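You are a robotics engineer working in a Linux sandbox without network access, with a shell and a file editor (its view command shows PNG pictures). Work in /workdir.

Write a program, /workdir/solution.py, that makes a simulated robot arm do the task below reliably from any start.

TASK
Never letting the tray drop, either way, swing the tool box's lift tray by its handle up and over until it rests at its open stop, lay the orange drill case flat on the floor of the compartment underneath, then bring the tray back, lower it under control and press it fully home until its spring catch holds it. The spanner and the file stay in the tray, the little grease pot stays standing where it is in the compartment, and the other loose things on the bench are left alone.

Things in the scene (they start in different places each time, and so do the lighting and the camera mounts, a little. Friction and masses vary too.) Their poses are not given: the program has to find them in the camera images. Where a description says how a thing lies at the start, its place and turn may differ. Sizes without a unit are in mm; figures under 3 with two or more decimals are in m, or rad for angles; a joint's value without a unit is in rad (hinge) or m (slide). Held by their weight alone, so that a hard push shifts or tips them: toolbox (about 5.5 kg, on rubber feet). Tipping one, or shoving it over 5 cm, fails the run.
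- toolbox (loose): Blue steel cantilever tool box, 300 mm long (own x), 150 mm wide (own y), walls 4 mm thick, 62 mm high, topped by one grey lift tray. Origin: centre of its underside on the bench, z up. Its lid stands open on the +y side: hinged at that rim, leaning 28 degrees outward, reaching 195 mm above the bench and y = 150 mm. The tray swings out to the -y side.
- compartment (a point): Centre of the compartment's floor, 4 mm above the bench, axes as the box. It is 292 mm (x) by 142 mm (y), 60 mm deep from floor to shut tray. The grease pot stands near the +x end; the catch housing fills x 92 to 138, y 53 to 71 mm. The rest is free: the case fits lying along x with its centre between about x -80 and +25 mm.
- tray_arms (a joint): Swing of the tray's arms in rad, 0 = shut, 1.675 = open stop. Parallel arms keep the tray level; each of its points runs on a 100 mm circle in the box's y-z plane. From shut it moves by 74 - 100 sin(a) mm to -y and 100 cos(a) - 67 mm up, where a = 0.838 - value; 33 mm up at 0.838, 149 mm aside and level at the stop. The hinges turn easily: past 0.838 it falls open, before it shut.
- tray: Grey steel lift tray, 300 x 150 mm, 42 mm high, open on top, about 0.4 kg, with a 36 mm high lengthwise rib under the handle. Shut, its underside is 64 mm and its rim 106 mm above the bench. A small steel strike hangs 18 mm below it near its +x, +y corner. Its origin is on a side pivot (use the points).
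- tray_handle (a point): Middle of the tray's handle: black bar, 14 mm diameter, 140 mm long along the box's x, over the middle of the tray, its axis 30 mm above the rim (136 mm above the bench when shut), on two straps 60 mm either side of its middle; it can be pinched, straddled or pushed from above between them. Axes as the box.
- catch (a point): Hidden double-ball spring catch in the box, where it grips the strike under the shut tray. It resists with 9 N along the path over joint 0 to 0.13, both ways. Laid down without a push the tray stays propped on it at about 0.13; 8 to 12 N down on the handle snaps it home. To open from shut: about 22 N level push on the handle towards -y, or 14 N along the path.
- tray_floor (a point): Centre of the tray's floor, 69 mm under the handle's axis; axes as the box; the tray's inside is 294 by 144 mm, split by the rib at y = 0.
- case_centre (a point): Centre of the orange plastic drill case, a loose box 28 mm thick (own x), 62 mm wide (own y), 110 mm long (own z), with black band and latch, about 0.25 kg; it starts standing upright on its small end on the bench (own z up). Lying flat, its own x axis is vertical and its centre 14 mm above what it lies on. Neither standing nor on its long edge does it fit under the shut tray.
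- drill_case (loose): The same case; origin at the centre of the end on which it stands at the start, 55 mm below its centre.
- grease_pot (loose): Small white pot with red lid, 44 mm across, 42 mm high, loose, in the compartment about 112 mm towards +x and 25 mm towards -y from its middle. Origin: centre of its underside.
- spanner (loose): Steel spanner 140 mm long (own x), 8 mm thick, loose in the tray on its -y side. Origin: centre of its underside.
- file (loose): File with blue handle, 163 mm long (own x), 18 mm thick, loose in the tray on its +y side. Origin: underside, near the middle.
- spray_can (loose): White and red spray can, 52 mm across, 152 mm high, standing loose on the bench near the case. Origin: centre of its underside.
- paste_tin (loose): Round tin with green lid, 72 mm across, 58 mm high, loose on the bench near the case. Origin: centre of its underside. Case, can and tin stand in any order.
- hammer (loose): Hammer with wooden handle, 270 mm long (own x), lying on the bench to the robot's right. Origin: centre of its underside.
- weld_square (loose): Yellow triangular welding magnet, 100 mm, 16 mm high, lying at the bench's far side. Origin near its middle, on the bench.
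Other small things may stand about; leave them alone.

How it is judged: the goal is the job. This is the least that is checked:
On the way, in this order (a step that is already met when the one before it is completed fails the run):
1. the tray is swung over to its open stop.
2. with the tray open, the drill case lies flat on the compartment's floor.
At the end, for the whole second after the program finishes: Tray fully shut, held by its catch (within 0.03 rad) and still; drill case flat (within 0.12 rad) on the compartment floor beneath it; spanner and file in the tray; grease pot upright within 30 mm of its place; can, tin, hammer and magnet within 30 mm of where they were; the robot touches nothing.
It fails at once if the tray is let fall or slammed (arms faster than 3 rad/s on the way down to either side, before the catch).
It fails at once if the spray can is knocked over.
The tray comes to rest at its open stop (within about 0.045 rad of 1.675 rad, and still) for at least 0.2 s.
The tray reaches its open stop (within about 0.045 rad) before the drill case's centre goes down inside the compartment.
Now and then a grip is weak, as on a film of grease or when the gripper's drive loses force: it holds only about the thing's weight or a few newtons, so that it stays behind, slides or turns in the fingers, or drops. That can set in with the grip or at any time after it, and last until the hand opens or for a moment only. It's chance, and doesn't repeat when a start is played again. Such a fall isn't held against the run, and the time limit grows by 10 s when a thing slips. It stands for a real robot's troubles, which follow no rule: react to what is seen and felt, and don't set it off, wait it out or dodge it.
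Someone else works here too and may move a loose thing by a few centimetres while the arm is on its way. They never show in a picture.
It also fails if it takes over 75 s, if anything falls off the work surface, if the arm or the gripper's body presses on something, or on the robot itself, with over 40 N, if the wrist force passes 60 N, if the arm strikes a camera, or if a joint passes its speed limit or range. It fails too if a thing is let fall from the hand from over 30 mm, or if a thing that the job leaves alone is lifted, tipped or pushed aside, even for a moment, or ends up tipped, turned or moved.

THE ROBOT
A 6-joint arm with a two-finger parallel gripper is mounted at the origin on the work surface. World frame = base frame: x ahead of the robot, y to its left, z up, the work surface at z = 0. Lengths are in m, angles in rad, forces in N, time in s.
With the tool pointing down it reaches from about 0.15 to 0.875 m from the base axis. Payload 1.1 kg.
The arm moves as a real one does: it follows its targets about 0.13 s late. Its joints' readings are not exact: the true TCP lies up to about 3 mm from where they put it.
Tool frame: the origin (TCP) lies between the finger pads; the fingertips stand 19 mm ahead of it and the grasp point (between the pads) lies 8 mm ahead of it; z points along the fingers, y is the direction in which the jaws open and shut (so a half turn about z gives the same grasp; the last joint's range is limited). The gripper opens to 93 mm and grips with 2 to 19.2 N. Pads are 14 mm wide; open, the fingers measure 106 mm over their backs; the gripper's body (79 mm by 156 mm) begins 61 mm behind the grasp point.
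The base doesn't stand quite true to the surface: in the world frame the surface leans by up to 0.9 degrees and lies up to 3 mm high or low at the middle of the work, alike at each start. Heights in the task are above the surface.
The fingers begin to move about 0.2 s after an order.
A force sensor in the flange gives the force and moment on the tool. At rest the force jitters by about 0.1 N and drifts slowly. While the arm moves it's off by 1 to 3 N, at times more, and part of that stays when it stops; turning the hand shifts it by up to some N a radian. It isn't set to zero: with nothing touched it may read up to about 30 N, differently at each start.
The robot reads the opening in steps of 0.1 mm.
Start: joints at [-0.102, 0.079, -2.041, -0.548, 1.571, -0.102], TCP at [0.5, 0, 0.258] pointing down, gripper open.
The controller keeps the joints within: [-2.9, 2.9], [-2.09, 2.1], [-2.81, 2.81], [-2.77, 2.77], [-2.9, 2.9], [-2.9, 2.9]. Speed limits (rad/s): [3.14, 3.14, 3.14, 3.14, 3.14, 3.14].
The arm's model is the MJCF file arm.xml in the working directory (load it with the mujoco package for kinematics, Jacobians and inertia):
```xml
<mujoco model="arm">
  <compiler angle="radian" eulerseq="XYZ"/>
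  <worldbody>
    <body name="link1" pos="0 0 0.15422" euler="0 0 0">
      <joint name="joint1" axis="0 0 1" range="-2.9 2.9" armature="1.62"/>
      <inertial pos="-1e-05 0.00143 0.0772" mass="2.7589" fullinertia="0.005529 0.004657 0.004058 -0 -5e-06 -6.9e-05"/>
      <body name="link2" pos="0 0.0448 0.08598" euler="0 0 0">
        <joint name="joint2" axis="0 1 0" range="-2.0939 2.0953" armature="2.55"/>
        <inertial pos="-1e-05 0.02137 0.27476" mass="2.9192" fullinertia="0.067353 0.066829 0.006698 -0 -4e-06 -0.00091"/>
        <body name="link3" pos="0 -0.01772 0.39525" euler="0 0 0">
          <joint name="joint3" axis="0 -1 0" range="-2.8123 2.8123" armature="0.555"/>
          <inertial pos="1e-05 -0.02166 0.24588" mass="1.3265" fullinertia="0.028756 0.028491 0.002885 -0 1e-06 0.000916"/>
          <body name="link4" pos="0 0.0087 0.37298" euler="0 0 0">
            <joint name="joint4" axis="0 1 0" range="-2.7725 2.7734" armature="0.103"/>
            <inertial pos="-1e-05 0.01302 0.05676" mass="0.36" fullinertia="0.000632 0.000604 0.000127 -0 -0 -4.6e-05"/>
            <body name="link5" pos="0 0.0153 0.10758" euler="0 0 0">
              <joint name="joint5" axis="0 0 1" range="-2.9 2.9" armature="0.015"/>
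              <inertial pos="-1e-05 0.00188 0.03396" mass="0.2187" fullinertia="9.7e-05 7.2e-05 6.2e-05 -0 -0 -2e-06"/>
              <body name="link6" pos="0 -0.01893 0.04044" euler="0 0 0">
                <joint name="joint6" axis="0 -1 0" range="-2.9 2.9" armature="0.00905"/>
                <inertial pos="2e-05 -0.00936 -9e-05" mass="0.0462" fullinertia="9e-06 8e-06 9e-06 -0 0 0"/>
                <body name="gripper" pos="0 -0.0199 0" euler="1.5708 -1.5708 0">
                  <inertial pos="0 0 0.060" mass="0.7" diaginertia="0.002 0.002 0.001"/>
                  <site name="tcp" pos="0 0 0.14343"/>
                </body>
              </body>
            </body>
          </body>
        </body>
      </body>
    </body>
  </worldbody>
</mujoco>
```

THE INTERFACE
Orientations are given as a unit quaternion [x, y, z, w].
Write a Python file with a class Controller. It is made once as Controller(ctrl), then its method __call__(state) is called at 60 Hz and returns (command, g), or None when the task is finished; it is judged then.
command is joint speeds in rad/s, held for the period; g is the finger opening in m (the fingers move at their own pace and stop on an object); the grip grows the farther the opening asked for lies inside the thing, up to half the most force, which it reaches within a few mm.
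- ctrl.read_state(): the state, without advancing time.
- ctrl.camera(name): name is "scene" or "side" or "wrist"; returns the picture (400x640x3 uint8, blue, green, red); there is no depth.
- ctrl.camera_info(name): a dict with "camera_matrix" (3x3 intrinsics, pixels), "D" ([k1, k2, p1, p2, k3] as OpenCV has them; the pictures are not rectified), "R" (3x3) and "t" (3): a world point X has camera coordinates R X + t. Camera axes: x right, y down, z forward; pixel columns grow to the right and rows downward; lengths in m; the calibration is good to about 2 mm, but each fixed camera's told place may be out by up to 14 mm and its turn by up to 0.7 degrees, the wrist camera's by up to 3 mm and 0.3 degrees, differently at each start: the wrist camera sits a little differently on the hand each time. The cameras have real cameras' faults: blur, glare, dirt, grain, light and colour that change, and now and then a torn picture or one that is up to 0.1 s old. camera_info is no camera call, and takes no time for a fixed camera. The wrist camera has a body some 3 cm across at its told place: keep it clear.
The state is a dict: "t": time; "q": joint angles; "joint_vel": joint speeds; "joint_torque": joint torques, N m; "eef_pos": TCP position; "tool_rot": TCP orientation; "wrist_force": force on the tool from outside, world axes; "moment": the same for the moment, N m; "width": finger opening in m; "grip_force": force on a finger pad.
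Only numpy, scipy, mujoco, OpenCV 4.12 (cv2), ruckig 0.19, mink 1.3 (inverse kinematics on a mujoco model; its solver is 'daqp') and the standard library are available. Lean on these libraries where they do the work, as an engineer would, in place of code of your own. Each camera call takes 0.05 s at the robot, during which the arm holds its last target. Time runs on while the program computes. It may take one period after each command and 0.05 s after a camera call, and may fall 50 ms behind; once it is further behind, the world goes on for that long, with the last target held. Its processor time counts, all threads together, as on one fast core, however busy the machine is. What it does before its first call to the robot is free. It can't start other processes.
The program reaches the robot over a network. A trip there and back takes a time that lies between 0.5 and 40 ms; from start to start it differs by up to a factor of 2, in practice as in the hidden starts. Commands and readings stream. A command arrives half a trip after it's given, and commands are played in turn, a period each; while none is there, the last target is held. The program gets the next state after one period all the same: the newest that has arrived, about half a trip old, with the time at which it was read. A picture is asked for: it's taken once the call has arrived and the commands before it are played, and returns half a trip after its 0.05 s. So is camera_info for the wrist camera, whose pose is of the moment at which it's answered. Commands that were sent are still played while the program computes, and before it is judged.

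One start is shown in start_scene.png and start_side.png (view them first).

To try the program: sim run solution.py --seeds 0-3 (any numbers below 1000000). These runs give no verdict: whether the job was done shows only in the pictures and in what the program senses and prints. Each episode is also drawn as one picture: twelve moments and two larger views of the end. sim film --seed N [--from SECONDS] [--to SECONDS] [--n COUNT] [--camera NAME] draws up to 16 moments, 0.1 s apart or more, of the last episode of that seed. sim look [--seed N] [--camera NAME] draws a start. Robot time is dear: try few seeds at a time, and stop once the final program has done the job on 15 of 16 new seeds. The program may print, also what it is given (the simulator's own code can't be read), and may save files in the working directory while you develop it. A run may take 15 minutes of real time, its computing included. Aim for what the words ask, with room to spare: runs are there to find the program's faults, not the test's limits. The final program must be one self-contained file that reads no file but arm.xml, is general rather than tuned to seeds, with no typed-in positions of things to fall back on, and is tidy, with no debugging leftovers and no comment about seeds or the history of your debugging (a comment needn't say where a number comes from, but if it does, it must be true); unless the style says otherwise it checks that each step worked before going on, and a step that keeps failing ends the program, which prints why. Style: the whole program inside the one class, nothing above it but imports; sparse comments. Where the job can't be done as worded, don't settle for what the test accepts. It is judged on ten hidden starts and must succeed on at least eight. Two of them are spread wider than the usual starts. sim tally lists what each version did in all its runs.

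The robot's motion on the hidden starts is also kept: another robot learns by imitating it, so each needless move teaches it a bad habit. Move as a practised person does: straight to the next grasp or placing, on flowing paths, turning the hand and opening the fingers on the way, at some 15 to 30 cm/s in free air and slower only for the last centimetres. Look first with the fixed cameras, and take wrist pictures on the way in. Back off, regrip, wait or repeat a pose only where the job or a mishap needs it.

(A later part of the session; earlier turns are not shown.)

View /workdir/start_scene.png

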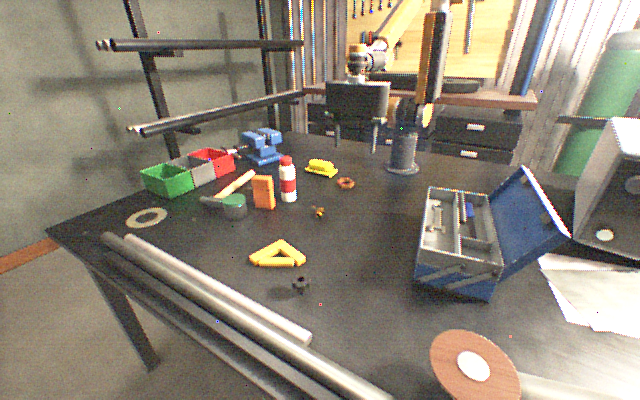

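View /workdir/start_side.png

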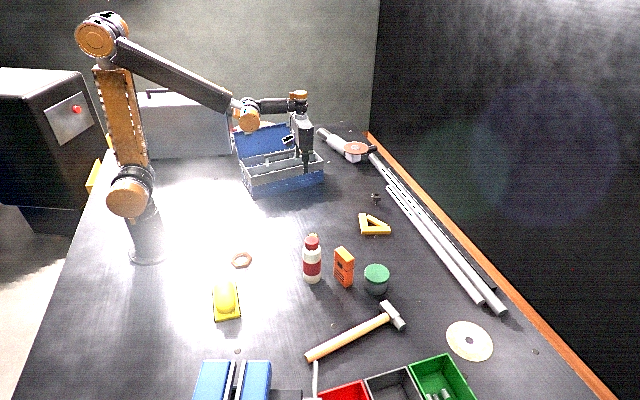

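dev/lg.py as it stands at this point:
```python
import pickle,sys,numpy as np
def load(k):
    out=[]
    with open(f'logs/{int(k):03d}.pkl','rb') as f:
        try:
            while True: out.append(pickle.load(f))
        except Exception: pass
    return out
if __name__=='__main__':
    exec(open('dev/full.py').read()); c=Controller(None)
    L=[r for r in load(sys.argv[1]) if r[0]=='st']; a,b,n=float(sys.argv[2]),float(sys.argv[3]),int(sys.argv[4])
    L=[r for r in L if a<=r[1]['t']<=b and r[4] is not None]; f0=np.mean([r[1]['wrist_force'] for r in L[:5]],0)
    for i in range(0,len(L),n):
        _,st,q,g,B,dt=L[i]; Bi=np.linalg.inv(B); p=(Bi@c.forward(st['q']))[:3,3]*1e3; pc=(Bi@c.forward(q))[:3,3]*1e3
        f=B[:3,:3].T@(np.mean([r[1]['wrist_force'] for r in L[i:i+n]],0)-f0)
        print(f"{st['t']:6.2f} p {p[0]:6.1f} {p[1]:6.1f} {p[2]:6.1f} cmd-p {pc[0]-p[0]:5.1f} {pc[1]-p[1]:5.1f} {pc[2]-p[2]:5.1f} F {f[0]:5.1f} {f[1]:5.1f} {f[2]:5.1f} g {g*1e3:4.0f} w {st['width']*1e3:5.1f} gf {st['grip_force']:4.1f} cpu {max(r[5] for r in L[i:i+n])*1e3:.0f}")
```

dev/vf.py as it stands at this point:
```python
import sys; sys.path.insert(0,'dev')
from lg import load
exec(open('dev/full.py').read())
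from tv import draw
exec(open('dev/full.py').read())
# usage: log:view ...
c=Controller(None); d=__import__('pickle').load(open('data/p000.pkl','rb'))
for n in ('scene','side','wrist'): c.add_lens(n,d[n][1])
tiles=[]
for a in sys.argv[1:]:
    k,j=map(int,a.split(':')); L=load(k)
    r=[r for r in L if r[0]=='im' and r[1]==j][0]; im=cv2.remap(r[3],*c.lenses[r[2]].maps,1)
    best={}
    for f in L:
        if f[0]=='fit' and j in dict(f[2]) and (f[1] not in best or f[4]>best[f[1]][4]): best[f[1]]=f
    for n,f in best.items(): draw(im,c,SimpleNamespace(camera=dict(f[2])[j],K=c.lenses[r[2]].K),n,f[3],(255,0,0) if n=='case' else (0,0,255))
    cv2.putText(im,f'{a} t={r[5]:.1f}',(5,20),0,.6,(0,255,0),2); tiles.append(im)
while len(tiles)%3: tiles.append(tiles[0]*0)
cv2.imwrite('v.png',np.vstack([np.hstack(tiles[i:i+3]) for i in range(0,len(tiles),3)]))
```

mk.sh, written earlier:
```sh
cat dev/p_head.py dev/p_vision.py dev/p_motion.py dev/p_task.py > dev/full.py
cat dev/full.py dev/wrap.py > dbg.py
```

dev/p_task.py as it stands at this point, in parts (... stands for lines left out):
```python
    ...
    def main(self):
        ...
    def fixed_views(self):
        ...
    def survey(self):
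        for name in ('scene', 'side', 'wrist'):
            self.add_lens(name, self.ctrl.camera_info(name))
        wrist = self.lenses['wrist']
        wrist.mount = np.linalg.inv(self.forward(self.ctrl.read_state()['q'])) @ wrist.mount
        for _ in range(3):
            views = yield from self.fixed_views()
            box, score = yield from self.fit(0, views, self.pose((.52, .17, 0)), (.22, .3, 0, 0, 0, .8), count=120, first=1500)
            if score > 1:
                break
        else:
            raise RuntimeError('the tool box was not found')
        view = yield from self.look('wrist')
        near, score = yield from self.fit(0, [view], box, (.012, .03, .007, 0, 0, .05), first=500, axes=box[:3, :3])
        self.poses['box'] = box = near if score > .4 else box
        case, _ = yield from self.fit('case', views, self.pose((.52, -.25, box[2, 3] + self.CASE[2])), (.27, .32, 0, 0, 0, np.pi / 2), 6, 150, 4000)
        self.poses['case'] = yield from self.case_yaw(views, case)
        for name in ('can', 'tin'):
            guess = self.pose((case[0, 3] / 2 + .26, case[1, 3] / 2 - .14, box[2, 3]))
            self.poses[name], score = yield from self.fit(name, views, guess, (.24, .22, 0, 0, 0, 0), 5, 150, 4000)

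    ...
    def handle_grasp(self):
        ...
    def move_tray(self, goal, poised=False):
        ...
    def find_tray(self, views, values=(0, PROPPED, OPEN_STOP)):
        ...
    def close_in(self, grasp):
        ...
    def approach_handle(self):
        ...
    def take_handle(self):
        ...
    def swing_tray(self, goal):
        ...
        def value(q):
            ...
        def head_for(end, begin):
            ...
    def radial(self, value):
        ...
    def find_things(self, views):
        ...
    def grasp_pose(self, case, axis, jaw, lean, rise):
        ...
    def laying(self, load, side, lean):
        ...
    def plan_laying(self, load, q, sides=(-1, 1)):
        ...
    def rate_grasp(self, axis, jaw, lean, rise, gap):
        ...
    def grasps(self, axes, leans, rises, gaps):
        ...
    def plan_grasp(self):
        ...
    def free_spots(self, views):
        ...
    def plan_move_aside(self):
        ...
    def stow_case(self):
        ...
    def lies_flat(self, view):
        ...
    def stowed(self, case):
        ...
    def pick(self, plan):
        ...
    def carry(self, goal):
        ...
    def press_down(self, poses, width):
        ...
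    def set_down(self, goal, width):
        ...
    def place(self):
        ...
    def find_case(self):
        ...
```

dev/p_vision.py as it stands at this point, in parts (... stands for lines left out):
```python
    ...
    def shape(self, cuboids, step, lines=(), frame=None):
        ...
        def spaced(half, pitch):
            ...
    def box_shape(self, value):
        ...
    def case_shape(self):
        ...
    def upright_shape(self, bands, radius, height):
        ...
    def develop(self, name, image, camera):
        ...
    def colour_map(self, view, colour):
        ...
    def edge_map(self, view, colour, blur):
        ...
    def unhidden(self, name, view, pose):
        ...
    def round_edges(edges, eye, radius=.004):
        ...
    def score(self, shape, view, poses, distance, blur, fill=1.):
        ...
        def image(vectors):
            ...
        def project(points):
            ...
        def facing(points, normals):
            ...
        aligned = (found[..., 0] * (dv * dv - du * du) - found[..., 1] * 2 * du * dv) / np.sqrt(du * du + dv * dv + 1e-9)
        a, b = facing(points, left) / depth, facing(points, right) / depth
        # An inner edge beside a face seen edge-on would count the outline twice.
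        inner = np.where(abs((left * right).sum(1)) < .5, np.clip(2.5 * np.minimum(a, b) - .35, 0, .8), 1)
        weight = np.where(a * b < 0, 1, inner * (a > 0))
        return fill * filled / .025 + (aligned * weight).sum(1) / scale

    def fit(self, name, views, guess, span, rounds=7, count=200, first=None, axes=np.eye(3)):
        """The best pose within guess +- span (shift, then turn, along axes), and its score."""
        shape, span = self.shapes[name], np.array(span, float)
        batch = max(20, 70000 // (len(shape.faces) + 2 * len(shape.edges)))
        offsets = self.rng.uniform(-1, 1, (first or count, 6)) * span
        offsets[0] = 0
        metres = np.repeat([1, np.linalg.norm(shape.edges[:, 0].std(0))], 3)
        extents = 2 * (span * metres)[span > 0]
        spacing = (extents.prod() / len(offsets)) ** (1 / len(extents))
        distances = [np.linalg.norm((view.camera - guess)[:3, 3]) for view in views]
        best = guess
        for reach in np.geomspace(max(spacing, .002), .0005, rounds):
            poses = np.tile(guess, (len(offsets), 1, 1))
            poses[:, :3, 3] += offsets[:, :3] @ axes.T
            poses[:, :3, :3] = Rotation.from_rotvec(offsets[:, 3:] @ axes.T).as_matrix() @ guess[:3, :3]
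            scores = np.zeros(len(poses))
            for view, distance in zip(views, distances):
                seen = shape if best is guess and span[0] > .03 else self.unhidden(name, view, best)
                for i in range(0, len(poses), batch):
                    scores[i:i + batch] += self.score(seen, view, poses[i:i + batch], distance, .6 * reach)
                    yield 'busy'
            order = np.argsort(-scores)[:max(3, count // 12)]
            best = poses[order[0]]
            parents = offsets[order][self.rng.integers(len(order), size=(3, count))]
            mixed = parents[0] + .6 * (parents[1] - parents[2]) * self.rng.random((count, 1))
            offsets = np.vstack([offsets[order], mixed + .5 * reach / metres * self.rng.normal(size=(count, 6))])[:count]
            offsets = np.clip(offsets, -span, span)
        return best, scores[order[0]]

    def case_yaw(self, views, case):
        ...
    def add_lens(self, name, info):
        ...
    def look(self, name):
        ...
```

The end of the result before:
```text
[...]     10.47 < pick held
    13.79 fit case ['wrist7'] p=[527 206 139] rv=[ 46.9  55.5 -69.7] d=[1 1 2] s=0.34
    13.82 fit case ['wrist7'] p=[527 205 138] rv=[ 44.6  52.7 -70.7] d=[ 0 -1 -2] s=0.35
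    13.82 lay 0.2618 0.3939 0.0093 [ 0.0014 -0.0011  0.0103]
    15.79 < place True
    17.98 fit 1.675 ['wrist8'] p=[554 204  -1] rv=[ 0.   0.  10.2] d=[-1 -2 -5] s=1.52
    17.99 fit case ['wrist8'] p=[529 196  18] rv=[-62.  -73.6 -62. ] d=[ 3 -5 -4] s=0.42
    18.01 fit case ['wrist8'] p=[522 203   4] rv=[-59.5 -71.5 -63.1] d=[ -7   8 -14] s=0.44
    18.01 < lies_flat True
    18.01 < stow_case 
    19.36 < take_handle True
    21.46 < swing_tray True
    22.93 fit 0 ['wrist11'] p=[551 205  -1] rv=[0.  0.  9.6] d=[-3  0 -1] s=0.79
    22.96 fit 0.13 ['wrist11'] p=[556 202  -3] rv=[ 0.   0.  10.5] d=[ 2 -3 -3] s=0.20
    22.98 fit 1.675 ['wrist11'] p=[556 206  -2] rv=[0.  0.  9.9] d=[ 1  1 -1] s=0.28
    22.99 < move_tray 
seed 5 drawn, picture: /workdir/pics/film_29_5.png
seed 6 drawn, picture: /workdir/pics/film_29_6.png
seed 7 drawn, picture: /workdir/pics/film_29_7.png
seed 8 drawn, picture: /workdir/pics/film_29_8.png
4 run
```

```bash
cd /workdir; python - <<'E'
t=open('dev/p_task.py').read()
t=t.replace("box[2, 3] + self.CASE[2]))","self.CASE[2]))").replace("case[1, 3] / 2 - .14, box[2, 3]))","case[1, 3] / 2 - .14, 0))").replace("self.poses[name], score = yield from self.fit(name, views, guess","self.poses[name], _ = yield from self.fit(name, views, guess")
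open('dev/p_task.py','w').write(t)
E
sh dev/mk.sh; cat > dev/flt.sh <<'E'
grep -v "fit 0 \|fit 1.675\|fit 0.13\|take_handle True\|swing_tray True\|< move_tray\|< stow_case\|printed:\|fit can"
E
sim run dbg.py --seeds 9-16 > out.txt; sh dev/flt.sh < out.txt
```

```text
seed 9: ran (23.16 s)
  peaks (forces smoothed over 0.04 s; joint_speed as a share of its limit): {'wrist_N': 19.16, 'joint_speed': 0.59}; upsets: ['drill_case was moved 22 mm at 7.5 s']
    LOG 14
    5.75 fit case ['scene4', 'side5'] p=[ 657 -267   55] rv=[ 0.   0.  17.9] d=[13  2  0] s=0.82
    5.83 plan 1 [-0.6209 -0.1664 -0.766 ] [-0.7399 -0.1983  0.6428] (0, 0.013) 0.0202 1.5801 False
    8.50 fit case ['wrist6'] p=[ 635 -283   58] rv=[ 0.   0.  16.8] d=[-22 -16   3] s=0.52
    9.88 < pick held
    12.88 fit case ['wrist7'] p=[486 145 136] rv=[ 47.3 -40.   91.4] d=[-2  0  0] s=0.27
    12.92 fit case ['wrist7'] p=[486 145 136] rv=[ 47.3 -40.   91.4] d=[0 0 0] s=0.27
    12.92 lay 0.2618 0.6101 0.0099 [0.0031 0.0024 0.0122]
    14.75 < place True
    16.93 fit case ['wrist8'] p=[493 135  12] rv=[-61.4 -73.9 -61.4] d=[ 5 -2 -4] s=0.45
    16.95 fit case ['wrist8'] p=[493 135  12] rv=[-61.4 -73.9 -61.4] d=[0 0 0] s=0.46
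    16.95 < lies_flat True
seed 10: ran (26.21 s)
  peaks (forces smoothed over 0.04 s; joint_speed as a share of its limit): {'wrist_N': 19.62, 'joint_speed': 0.61}
    LOG 11
    5.92 fit case ['scene4', 'side5'] p=[ 535 -347   55] rv=[ 0.   0.  34.8] d=[ -3 -16   0] s=0.69
    6.08 plan 1 [ 0.6634  0.383  -0.6428] [-0.5567 -0.3214 -0.766 ] (0, 0.013) 0.0238 1.1517 False
    8.75 fit case ['wrist6'] p=[ 549 -347   51] rv=[ 0.   0.  31.2] d=[14  0 -4] s=0.42
    10.03 < pick held
    13.03 fit case ['wrist7'] p=[538 142 142] rv=[-41.2  51.   69.7] d=[3 2 5] s=0.28
    13.07 fit case ['wrist7'] p=[537 140 147] rv=[-36.1  44.8  71.6] d=[-2 -2  4] s=0.30
    13.07 lay -0.0873 0.5003 0.0146 [-0.0051 -0.0025  0.0076]
    15.13 < place True
    17.07 fit case ['wrist8', 'scene9', 'side10'] p=[537 163  47] rv=[  0.    0.  -12.6] d=[ 3 12 -6] s=0.17
    17.15 fit case ['wrist8', 'scene9', 'side10'] p=[548 153  23] rv=[-24.1  37.5   8.5] d=[ 11 -10 -25] s=0.39
    17.35 fit case ['wrist8', 'scene9', 'side10'] p=[707 184 101] rv=[  0.    0.  -17.3] d=[173  33 -12] s=0.09
    17.40 fit case ['wrist8', 'scene9', 'side10'] p=[711 180 126] rv=[-10.   33.4  -2.8] d=[ 4 -4 25] s=0.16
    17.58 fit case ['wrist8', 'scene9', 'side10'] p=[537 154  15] rv=[-60.3  74.6  60.3] d=[3 3 3] s=0.83
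    17.65 fit case ['wrist8', 'scene9', 'side10'] p=[536 154  15] rv=[-58.9  76.6  61.6] d=[ 0  0 -1] s=0.85
    17.82 fit case ['wrist8', 'scene9', 'side10'] p=[536 153  18] rv=[-60.4  74.5  60.4] d=[  2   2 -55] s=0.63
    17.88 fit case ['wrist8', 'scene9', 'side10'] p=[536 153  18] rv=[-59.5  77.   61.8] d=[-1  0  0] s=0.87
    18.07 fit case ['wrist8', 'scene9', 'side10'] p=[547 152  23] rv=[89.6 -9.7 -9.7] d=[13  1 -6] s=0.33
    18.13 fit case ['wrist8', 'scene9', 'side10'] p=[535 154  25] rv=[ 91.1  22.4 -42.8] d=[-12   2   2] s=0.62
    18.30 fit case ['wrist8', 'scene9', 'side10'] p=[544 151  34] rv=[89.6 -9.3 -9.3] d=[ 10   1 -55] s=0.25
    18.38 fit case ['wrist8', 'scene9', 'side10'] p=[536 159  23] rv=[ 98.5  26.5 -40.4] d=[ -9   7 -11] s=0.54
    18.38 < find_case 
seed 11: ran (23.55 s)
  peaks (forces smoothed over 0.04 s; joint_speed as a share of its limit): {'wrist_N': 23.15, 'joint_speed': 0.61}
    LOG 12
    6.03 fit case ['scene4', 'side5'] p=[ 507 -327   55] rv=[0.  0.  9.7] d=[-11  18   0] s=0.74
    6.14 plan 1 [ 0.7631  0.0668 -0.6428] [-0.6403 -0.056  -0.766 ] (0, 0.013) 0.0138 1.4631 False
    8.72 fit case ['wrist6'] p=[ 536 -335   51] rv=[ 0.   0.  10.3] d=[29 -8 -4] s=0.42
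    10.16 < pick held
    13.26 fit case ['wrist7'] p=[481 190 141] rv=[-37.5  49.7  67. ] d=[1 0 5] s=0.28
    13.29 fit case ['wrist7'] p=[481 190 144] rv=[-36.7  48.8  67.3] d=[-1  0  3] s=0.27
    13.29 lay -0.0873 0.5484 0.011 [-0.0019 -0.0008  0.0073]
    15.31 < place True
    17.31 fit case ['wrist8'] p=[480 203  11] rv=[-81.  -60.9 -81. ] d=[-2  2 -4] s=0.43
    17.32 fit case ['wrist8'] p=[478 211   0] rv=[-79.2 -55.7 -82.7] d=[ -2   8 -11] s=0.44
    17.32 < lies_flat True
seed 12: ran (22.93 s)
  peaks (forces smoothed over 0.04 s; joint_speed as a share of its limit): {'wrist_N': 20.38, 'joint_speed': 0.57}
    LOG 13
    6.32 fit case ['scene4', 'side5'] p=[ 561 -180   55] rv=[ 0.   0.  -6.4] d=[ 3 -2  0] s=0.77
    6.43 plan 1 [ 0.633  -0.1116 -0.766 ] [ 0.7544 -0.133   0.6428] (0, 0.013) 0.0202 1.4611 False
    8.33 fit case ['wrist6'] p=[ 555 -190   54] rv=[ 0.   0.  -7.6] d=[-5 -9 -1] s=0.42
    9.53 < pick held
    12.45 fit case ['wrist7'] p=[418 269 147] rv=[-28.2  33.9  75.6] d=[0 0 3] s=0.33
    12.48 fit case ['wrist7'] p=[420 275 136] rv=[-20.   24.   77.4] d=[  2   6 -11] s=0.40
    12.48 lay 0.0 0.8563 0.0098 [0.0027 0.0001 0.0081]
    14.70 < place True
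    16.62 fit case ['wrist8'] p=[424 289  15] rv=[-76.8 -64.1 -76.8] d=[ 4  2 -2] s=0.54
    16.63 fit case ['wrist8'] p=[424 289  15] rv=[-76.8 -64.1 -76.8] d=[0 0 0] s=0.54
    16.63 < lies_flat True
seed 13: ran (22.07 s)
  peaks (forces smoothed over 0.04 s; joint_speed as a share of its limit): {'wrist_N': 18.89, 'joint_speed': 0.47}; upsets: ['drill_case was moved 32 mm at 6.5 s']
    LOG 15
    5.85 fit case ['scene4', 'side5'] p=[ 609 -277   55] rv=[ 0.  0. 10.] d=[ 8 -1  0] s=0.42
    5.97 plan 1 [ 0.633   0.1116 -0.766 ] [0.7544 0.133  0.6428] (0, 0.013) 0.0202 1.3453 False
    7.68 fit case ['wrist6'] p=[ 592 -307   53] rv=[0.  0.  9.1] d=[-16 -29  -2] s=0.33
    9.00 < pick held
    11.78 fit case ['wrist7'] p=[531 105 151] rv=[-30.4  35.1  77.4] d=[ 2 -1  3] s=0.30
    11.82 fit case ['wrist7'] p=[533 114 138] rv=[-20.   23.   79.8] d=[  2   8 -13] s=0.37
    11.82 lay 0.0 0.8211 0.0092 [0.0023 0.0022 0.0084]
    13.93 < place True
    15.86 fit case ['wrist8'] p=[531 125  15] rv=[-75.3 -65.2 -75.3] d=[ 0  0 -4] s=0.52
    15.88 fit case ['wrist8'] p=[531 125  15] rv=[-75.3 -65.2 -75.3] d=[0 0 0] s=0.52
    15.88 < lies_flat True
seed 14: ran (21.2 s)
  peaks (forces smoothed over 0.04 s; joint_speed as a share of its limit): {'wrist_N': 19.62, 'joint_speed': 0.59}
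    LOG 16
    5.58 fit case ['scene4', 'side5'] p=[ 398 -220   55] rv=[ 0.   0.  -7.6] d=[ 7 -8  0] s=0.28
    5.71 plan 1 [ 0.6403 -0.056  -0.766 ] [ 0.7631 -0.0668  0.6428] (0, 0.013) 0.0202 1.4448 False
    7.42 fit case ['wrist6'] p=[ 393 -219   51] rv=[ 0.   0.  -5.6] d=[-5  2 -4] s=0.30
    8.62 < pick held
    10.88 fit case ['wrist7'] p=[537  20 137] rv=[ 36.7  45.6 -70.3] d=[-1  0 -1] s=0.37
    10.92 fit case ['wrist7'] p=[536  19 138] rv=[ 36.5  45.4 -70.3] d=[0 0 1] s=0.37
    10.92 lay 0.2618 0.6194 0.0097 [0.003  0.0011 0.0122]
    12.75 < place True
    14.93 fit case ['wrist8'] p=[544   7  14] rv=[-59.8 -74.8 -59.8] d=[ 3 -4 -3] s=0.48
    14.95 fit case ['wrist8'] p=[544   7  14] rv=[-59.8 -74.8 -59.8] d=[0 0 0] s=0.48
    14.95 < lies_flat True
seed 15: ran (22.88 s)
  peaks (forces smoothed over 0.04 s; joint_speed as a share of its limit): {'wrist_N': 17.95, 'joint_speed': 0.61}
    LOG 17
    5.68 fit case ['scene4', 'side5'] p=[ 417 -366   55] rv=[ 0.   0.  28.5] d=[ 5 15  0] s=0.50
    5.78 plan 1 [ 0.6943  0.3237 -0.6428] [-0.5826 -0.2717 -0.766 ] (0, 0.013) 0.0238 1.1555 False
    8.23 fit case ['wrist6'] p=[ 417 -387   54] rv=[ 0.  0. 24.] d=[ -1 -22  -1] s=0.41
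    9.48 < pick held
    12.56 fit case ['wrist7'] p=[479 112 140] rv=[-36.   47.2  68.3] d=[ 3  0 -1] s=0.24
    12.59 fit case ['wrist7'] p=[480 112 139] rv=[-37.8  49.5  67.7] d=[1 1 0] s=0.28
    12.59 lay -0.0873 0.5962 0.0184 [-0.0036 -0.0026  0.0133]
    14.68 < place True
    16.66 fit case ['wrist8'] p=[479 129  15] rv=[-80.4 -61.4 -80.4] d=[ 1  6 -4] s=0.47
    16.68 fit case ['wrist8'] p=[479 129  15] rv=[-80.4 -61.4 -80.4] d=[0 0 0] s=0.49
    16.68 < lies_flat True
seed 16: ran (21.96 s)
  peaks (forces smoothed over 0.04 s; joint_speed as a share of its limit): {'wrist_N': 19.02, 'joint_speed': 0.59}
    LOG 18
    6.02 fit case ['scene4', 'side5'] p=[ 469 -198   55] rv=[0.  0.  4.7] d=[-22 -14   0] s=0.70
    6.12 plan 1 [ 0.6428  0.     -0.766 ] [ 0.766  -0.      0.6428] (0, 0.013) 0.0202 1.5 False
    7.79 fit case ['wrist6'] p=[ 464 -211   54] rv=[0.  0.  2.3] d=[ -5 -12  -1] s=0.31
    9.01 < pick held
    11.61 fit case ['wrist7'] p=[501 156 145] rv=[-28.7  31.4  81.2] d=[-1  0  0] s=0.34
    11.64 fit case ['wrist7'] p=[502 175 132] rv=[-9.9 10.7 84.3] d=[  1  19 -13] s=0.39
    11.64 lay 0.0 0.8889 0.0145 [ 0.0029 -0.0006  0.012 ]
    13.79 < place True
    15.72 fit case ['wrist8'] p=[505 177  17] rv=[-73.1 -66.8 -73.1] d=[2 3 0] s=0.50
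    15.73 fit case ['wrist8'] p=[505 177  17] rv=[-73.1 -66.8 -73.1] d=[0 0 0] s=0.51
    15.73 < lies_flat True
seed 9 drawn, picture: /workdir/pics/film_37_9.png
seed 10 drawn, picture: /workdir/pics/film_37_10.png
seed 11 drawn, picture: /workdir/pics/film_37_11.png
seed 12 drawn, picture: /workdir/pics/film_37_12.png
seed 13 drawn, picture: /workdir/pics/film_37_13.png
seed 14 drawn, picture: /workdir/pics/film_37_14.png
seed 15 drawn, picture: /workdir/pics/film_37_15.png
seed 16 drawn, picture: /workdir/pics/film_37_16.png
8 run
```

```bash
cd /workdir; python dev/lg.py 11 14.7 16.8 3; grep -A14 "LOG 12" out.txt; python dev/vf.py 13:7 15:7 18:7 11:7 12:7 14:7 12:5 12:4 12:3
```

View /workdir/v.png

```text
 14.70 p  -31.9   -1.7   26.2 cmd-p  -0.7  -0.2  -3.6 F   0.1  -0.1   0.0 g   42 w  61.9 gf  9.6 cpu 0
 14.75 p  -31.9   -1.7   25.2 cmd-p  -0.7  -0.2  -3.5 F  -0.2   0.2  -0.2 g   42 w  61.9 gf  9.6 cpu 0
 14.80 p  -31.9   -1.6   24.2 cmd-p  -0.7  -0.3  -3.5 F  -0.2   0.1  -0.0 g   42 w  61.9 gf  9.6 cpu 0
 14.85 p  -31.7   -1.6   23.4 cmd-p  -0.9  -0.3  -3.7 F  -5.5  -2.2   9.1 g   42 w  61.9 gf 13.6 cpu 0
 14.90 p  -31.6   -1.5   23.0 cmd-p  -0.1  -0.0   0.2 F -11.3  -4.4  15.7 g   80 w  61.9 gf 21.5 cpu 0
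 14.95 p  -31.5   -1.5   23.0 cmd-p  -0.1  -0.1   0.3 F -11.1  -4.7  14.9 g   80 w  61.9 gf 22.1 cpu 0
 15.00 p  -31.5   -1.5   23.0 cmd-p  -0.1  -0.1   0.2 F  -9.4  -4.5  11.5 g   80 w  61.9 gf 20.1 cpu 0
 15.05 p  -31.5   -1.5   23.1 cmd-p  -0.1  -0.1   0.1 F  -8.9  -4.3  10.9 g   80 w  61.9 gf 19.0 cpu 0
 15.10 p  -31.7   -1.3   23.1 cmd-p   0.0  -0.3   0.1 F  -9.2  -2.5  11.1 g   80 w  64.0 gf  6.0 cpu 12
 15.15 p  -31.9   -0.7   23.2 cmd-p   0.2  -0.8   0.2 F  -9.4  -1.8  11.0 g   80 w  72.9 gf  6.3 cpu 0
 15.20 p  -32.0   -0.5   23.2 cmd-p   0.4  -1.0   0.9 F  -9.4  -1.7  10.4 g   80 w  77.4 gf  6.2 cpu 0
 15.25 p  -32.0   -0.4   23.2 cmd-p   0.4  -0.9   3.1 F  -7.9  -1.2   8.3 g   80 w  79.0 gf  5.4 cpu 1
 15.30 p  -32.0   -0.4   23.4 cmd-p   0.4  -0.5   6.8 F  -2.6  -0.4   2.3 g   80 w  79.7 gf  2.7 cpu 0
 15.35 p  -32.0   -0.7   24.1 cmd-p   0.0   0.0  -0.0 F   0.3  -0.9  -0.7 g   90 w  79.9 gf  0.0 cpu 1
 15.40 p  -32.1   -0.8   25.9 cmd-p   0.1   0.2  -1.9 F   0.3  -0.7   0.4 g   90 w  80.0 gf  0.0 cpu 0
 15.45 p  -31.1   -0.4   27.4 cmd-p  -0.9  -0.3  -3.4 F   0.4  -0.7   0.1 g   90 w  80.0 gf  0.0 cpu 0
 15.50 p  -30.8   -0.3   27.1 cmd-p  -1.2  -0.4  -3.0 F   0.5  -0.8  -0.5 g   90 w  80.0 gf  0.0 cpu 0
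 15.55 p  -30.9   -0.3   26.1 cmd-p  -1.1  -0.4  -2.0 F   0.6  -1.1  -0.4 g   90 w  80.0 gf  0.0 cpu 0
 15.60 p  -31.1   -0.4   25.4 cmd-p  -0.9  -0.3  -1.3 F   0.3  -1.3  -0.3 g   90 w  84.4 gf  0.0 cpu 1
 15.65 p  -31.1   -0.4   25.1 cmd-p  -0.9  -0.3  -0.9 F   0.4  -1.0  -0.3 g   90 w  88.0 gf  0.0 cpu 1
 15.70 p  -31.2   -0.3   25.0 cmd-p  -0.9  -0.2  -0.0 F   0.4  -1.0  -0.3 g   90 w  89.3 gf  0.0 cpu 0
 15.75 p  -31.1   -0.3   25.0 cmd-p  -0.9  -0.1   2.1 F   0.5  -1.1  -0.4 g   90 w  89.7 gf  0.0 cpu 0
 15.80 p  -31.1   -0.3   25.0 cmd-p  -0.8   0.3   6.0 F   0.8  -1.0  -0.6 g   90 w  89.9 gf  0.0 cpu 1
 15.85 p  -31.4   -0.5   25.3 cmd-p  -0.5   0.9  11.3 F   1.0  -1.1  -1.0 g   90 w  89.9 gf  0.0 cpu 0
 15.90 p  -31.6   -0.5   27.3 cmd-p  -0.3   1.5  16.4 F   0.2  -1.4  -1.0 g   90 w  89.9 gf  0.0 cpu 0
 15.95 p  -31.5   -0.2   31.3 cmd-p  -0.4   1.9  20.2 F   0.3  -1.1  -0.2 g   90 w  89.9 gf  0.0 cpu 0
 16.00 p  -31.5    0.4   37.1 cmd-p  -0.5   2.1  22.7 F   1.4  -1.3   0.1 g   90 w  89.9 gf  0.0 cpu 0
 16.05 p  -31.4    1.1   44.2 cmd-p  -0.5   2.1  24.2 F   1.2  -1.5   0.3 g   90 w  89.9 gf  0.0 cpu 0
 16.10 p  -31.5    1.7   52.0 cmd-p  -0.4   2.3  25.6 F   1.2  -1.8  -0.4 g   90 w  89.9 gf  0.0 cpu 0
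 16.15 p  -31.5    2.5   60.3 cmd-p  -0.5   2.3  26.2 F   1.5  -1.6  -0.2 g   90 w  89.9 gf  0.0 cpu 0
 16.20 p  -31.4    3.3   69.1 cmd-p  -0.6   2.1  24.9 F   1.8  -1.1   0.6 g   90 w  89.9 gf  0.0 cpu 0
 16.25 p  -31.3    4.1   78.0 cmd-p  -0.8   1.7  21.3 F   1.0  -1.1   0.4 g   90 w  89.9 gf  0.0 cpu 0
 16.30 p  -31.1    4.9   86.6 cmd-p  -1.0   1.1  15.9 F   0.7  -0.7  -0.0 g   90 w  89.9 gf  0.0 cpu 1
 16.35 p  -31.0    5.6   94.0 cmd-p  -1.2   0.5   9.7 F   0.4  -1.0   0.5 g   90 w  89.9 gf  0.0 cpu 0
 16.40 p  -30.9    6.1   99.4 cmd-p  -1.3   0.0   4.4 F   0.5  -0.6   0.3 g   90 w  89.9 gf  0.0 cpu 0
 16.45 p  -31.0    6.4  102.6 cmd-p  -1.3  -0.3   1.2 F   0.5  -0.7   0.2 g   90 w  89.9 gf  0.0 cpu 0
 16.50 p  -31.2    6.4  103.9 cmd-p  -1.1  -0.3  -0.2 F   0.6  -0.7   0.0 g   90 w  89.9 gf  0.0 cpu 0
 16.55 p  -31.5    6.4  104.1 cmd-p  -0.7  -0.2  -0.3 F   0.4  -0.8  -0.3 g   90 w  89.9 gf  0.0 cpu 23
 16.73 p  -31.8    6.2  103.8 cmd-p  -0.4  -0.1  -0.0 F   0.4  -1.1  -0.2 g   90 w  89.9 gf  0.0 cpu 26
    LOG 12
    2.16 fit 0 ['wrist3'] p=[511 193  -3] rv=[  0.   0. -16.] d=[-15  10   1] s=1.01
    3.49 < take_handle True
    5.61 < swing_tray True
    5.92 < move_tray 
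    6.03 fit case ['scene4', 'side5'] p=[ 507 -327   55] rv=[0.  0.  9.7] d=[-11  18   0] s=0.74
    6.14 plan 1 [ 0.7631  0.0668 -0.6428] [-0.6403 -0.056  -0.766 ] (0, 0.013) 0.0138 1.4631 False
    8.72 fit case ['wrist6'] p=[ 536 -335   51] rv=[ 0.   0.  10.3] d=[29 -8 -4] s=0.42
    8.74 fit can ['wrist6'] p=[ 622 -383    0] rv=[0. 0. 0.] d=[18 -2  0] s=0.07
    10.16 < pick held
    13.26 fit case ['wrist7'] p=[481 190 141] rv=[-37.5  49.7  67. ] d=[1 0 5] s=0.28
    13.29 fit case ['wrist7'] p=[481 190 144] rv=[-36.7  48.8  67.3] d=[-1  0  3] s=0.27
    13.29 lay -0.0873 0.5484 0.011 [-0.0019 -0.0008  0.0073]
    15.31 < place True
    17.27 fit 1.675 ['wrist8'] p=[526 185  -3] rv=[  0.    0.  -15.8] d=[15 -8  0] s=1.76
```

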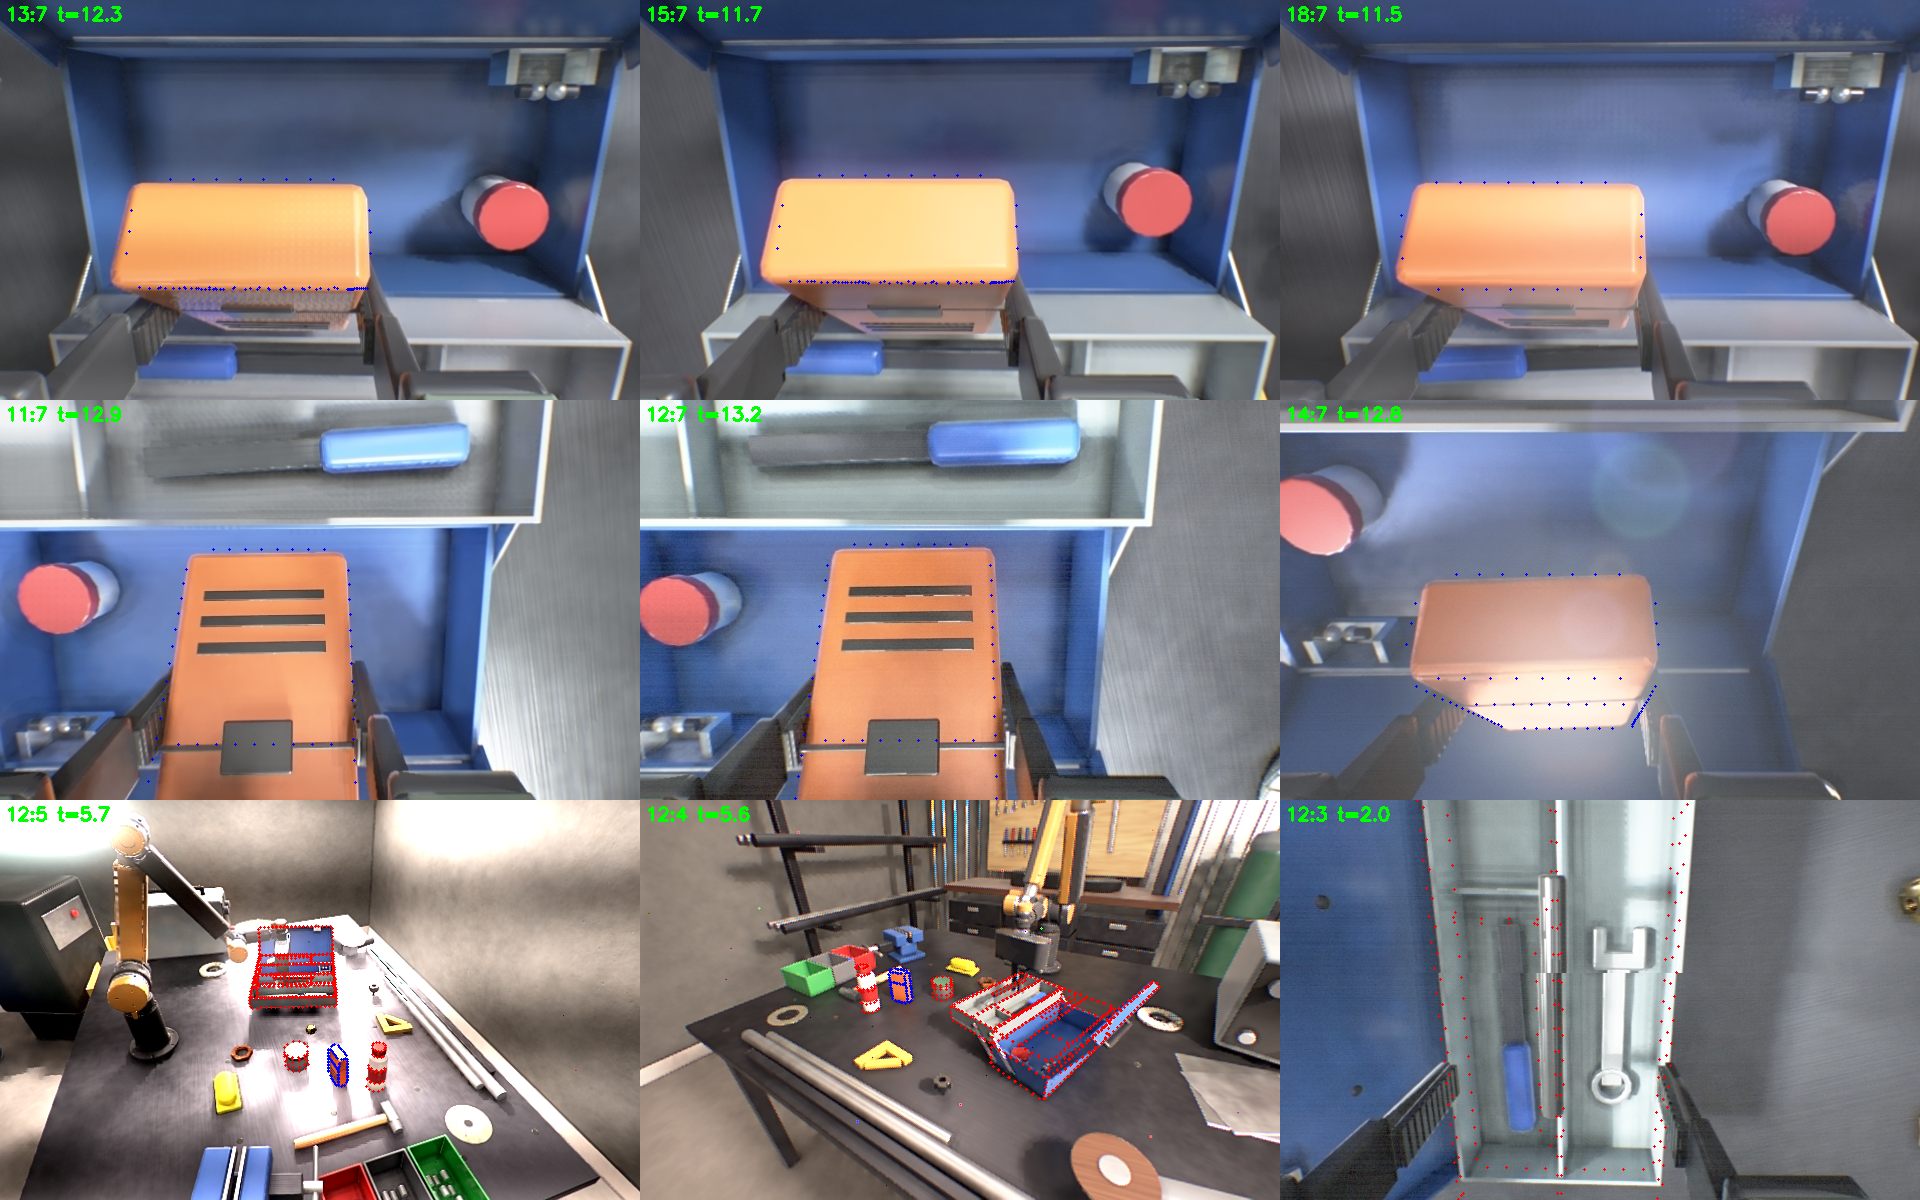

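```bash
cd /workdir; cat > dev/t3.py <<'E'
exec(open('dev/rb.py').read())
import os
def torn(image):
    g=cv2.Sobel(cv2.blur(image[...,1].astype(np.float32),(3,1)),-1,1,0,ksize=1)
    a,b=g[:-3]+g[1:-2],g[2:-1]+g[3:]
    m=abs(a-b).mean(1)
    y=np.argmax(m/cv2.medianBlur(cv2.dilate(m[:,None],np.ones((1,1))),5)[:,0]**0/ (cv2.blur(m[:,None],(1,15))[:,0]))
    costs=np.array([abs(np.roll(a[y],s)-b[y]).mean() for s in range(-40,41)])
    s=np.argmin(costs)-40
    return y,s,costs.min()/costs[40],m[y]/np.median(m[max(0,y-8):y+8])
n=0;R=[]
for f in sorted(os.listdir('logs')):
    for r in load(f[:3]):
        if r[0]=='im':
            n+=1;t=time.time();o=torn(r[3]);t=time.time()-t
            if abs(o[1])>1: R.append((round(float(o[2]),2),f[:3],r[1],r[2],int(o[0]),int(o[1]),round(float(o[3]),2)))
print(n,t); [print(x) for x in sorted(R)[:22]]
E
python dev/t3.py
python - <<'E'
v=open('/workdir/dev/p_vision.py').read()
v=v.replace("first=None, axes=np.eye(3)):","first=None, axes=np.eye(3), fill=1.):").replace("distance, .6 * reach)","distance, .6 * reach, fill)")
open('/workdir/dev/p_vision.py','w').write(v)
E
sh dev/mk.sh; cat > dev/t4.py <<'E'
exec(open('dev/rb.py').read())
for k in range(7,19):
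    c,v,F=setup(k,7); hand=c.forward(v.q); o=[]
    for fill in (1,4):
        held,s=run(c.fit('case',[v],F[0][5],(.005,.003,.005,0,.15,0),4,80,axes=hand[:3,:3],fill=fill))
        mv,b=run(c.fit('case',[v],held,(.05,.001,.05,0,1.5,0),6,120,800,hand[:3,:3],fill=fill))
        f=lambda T:(np.round(((np.linalg.inv(hand)@T)[:3,3])*1e3).astype(int).tolist(),round(np.degrees(np.arcsin((hand[:3,2]@T[:3,2])))))
        o.append(f'{f(held)} {s:.2f} {f(mv)} {b:.2f}')
    print(k,f(F[0][5]),' | '.join(o))
E
OPENBLAS_NUM_THREADS=1 python dev/t4.py
```

```text
216 0.004089832305908203
(0.46, '012', 3, 'wrist', 171, -4, 3.91)
(0.75, '018', 5, 'side', 8, 3, 1.19)
(0.78, '006', 7, 'side', 22, 2, 1.29)
(0.79, '016', 10, 'side', 21, 3, 1.21)
(0.79, '018', 10, 'side', 38, 4, 1.27)
(0.81, '008', 6, 'wrist', 252, -2, 1.11)
(0.82, '012', 0, 'scene', 241, 2, 1.26)
(0.83, '004', 5, 'side', 201, 2, 1.2)
(0.83, '010', 1, 'side', 56, 4, 1.52)
(0.85, '008', 9, 'scene', 396, 4, 1.12)
(0.86, '001', 11, 'side', 21, 2, 1.3)
(0.86, '005', 5, 'side', 27, 2, 1.26)
(0.86, '015', 6, 'wrist', 185, -2, 1.53)
(0.87, '003', 1, 'side', 12, 2, 1.5)
(0.87, '005', 1, 'side', 12, 2, 1.5)
(0.87, '012', 10, 'side', 254, 2, 1.41)
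(0.88, '000', 1, 'side', 13, 3, 1.41)
(0.88, '001', 1, 'side', 13, 3, 1.41)
(0.88, '009', 5, 'side', 56, 2, 1.42)
(0.88, '015', 5, 'side', 340, -4, 1.55)
(0.88, '015', 10, 'side', 340, -4, 1.55)
(0.89, '001', 8, 'wrist', 280, -20, 1.17)
7 ([2, 0, 12], -40) ([3, -1, 11], -42) 0.36 ([3, -1, 11], -41) 0.36 | ([4, -2, 7], -41) 0.56 ([4, -1, 13], -45) 0.55
8 ([3, 0, 12], -50) ([3, 1, 11], -51) 0.41 ([3, 1, 10], -51) 0.42 | ([2, 0, 11], -50) 0.72 ([3, 1, 10], -51) 0.77
9 ([4, 0, 12], -50) ([4, 0, 14], -49) 0.42 ([4, 0, 14], -49) 0.43 | ([4, 0, 13], -49) 0.73 ([4, 0, 13], -49) 0.74
10 ([3, 0, 11], -50) ([4, 1, 6], -51) 0.33 ([4, 1, 6], -51) 0.36 | ([4, 1, 6], -50) 0.78 ([4, 1, 5], -50) 0.74
11 ([-3, 0, 12], -40) ([-5, -3, 7], -35) 0.29 ([-4, -2, 5], -37) 0.30 | ([-4, -3, 8], -38) 0.66 ([1, -2, -4], -48) 0.65
12 ([-2, 0, 12], -40) ([-2, -1, 7], -36) 0.28 ([-2, 0, 3], -37) 0.27 | ([-2, -1, 7], -36) 0.65 ([4, 0, -7], -47) 0.64
13 ([3, 0, 11], -50) ([7, 0, 10], -55) 0.33 ([10, 0, 15], -61) 0.41 | ([4, 0, 9], -51) 0.65 ([14, -1, 10], -61) 0.67
14 ([4, 0, 12], -50) ([3, 1, 14], -50) 0.26 ([3, 2, 12], -50) 0.28 | ([3, 2, 12], -50) 0.47 ([4, 2, 12], -50) 0.47
15 ([3, 0, 12], -50) ([1, 2, 9], -45) 0.27 ([4, 2, 7], -49) 0.28 | ([6, 2, 7], -53) 0.49 ([9, 1, 5], -55) 0.50
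16 ([3, 0, 11], -50) ([3, 1, 11], -50) 0.39 ([3, 1, 11], -50) 0.39 | ([3, 1, 11], -50) 0.68 ([3, 1, 11], -50) 0.69
17 ([-3, 0, 12], -40) ([-3, -3, 13], -41) 0.26 ([-3, -3, 14], -41) 0.25 | ([-3, -3, 12], -40) 0.59 ([3, -2, -33], -39) 0.52
18 ([3, 0, 11], -50) ([3, -1, 13], -52) 0.33 ([10, 0, 18], -61) 0.42 | ([7, -1, 8], -55) 0.60 ([11, 0, 17], -61) 0.59
```

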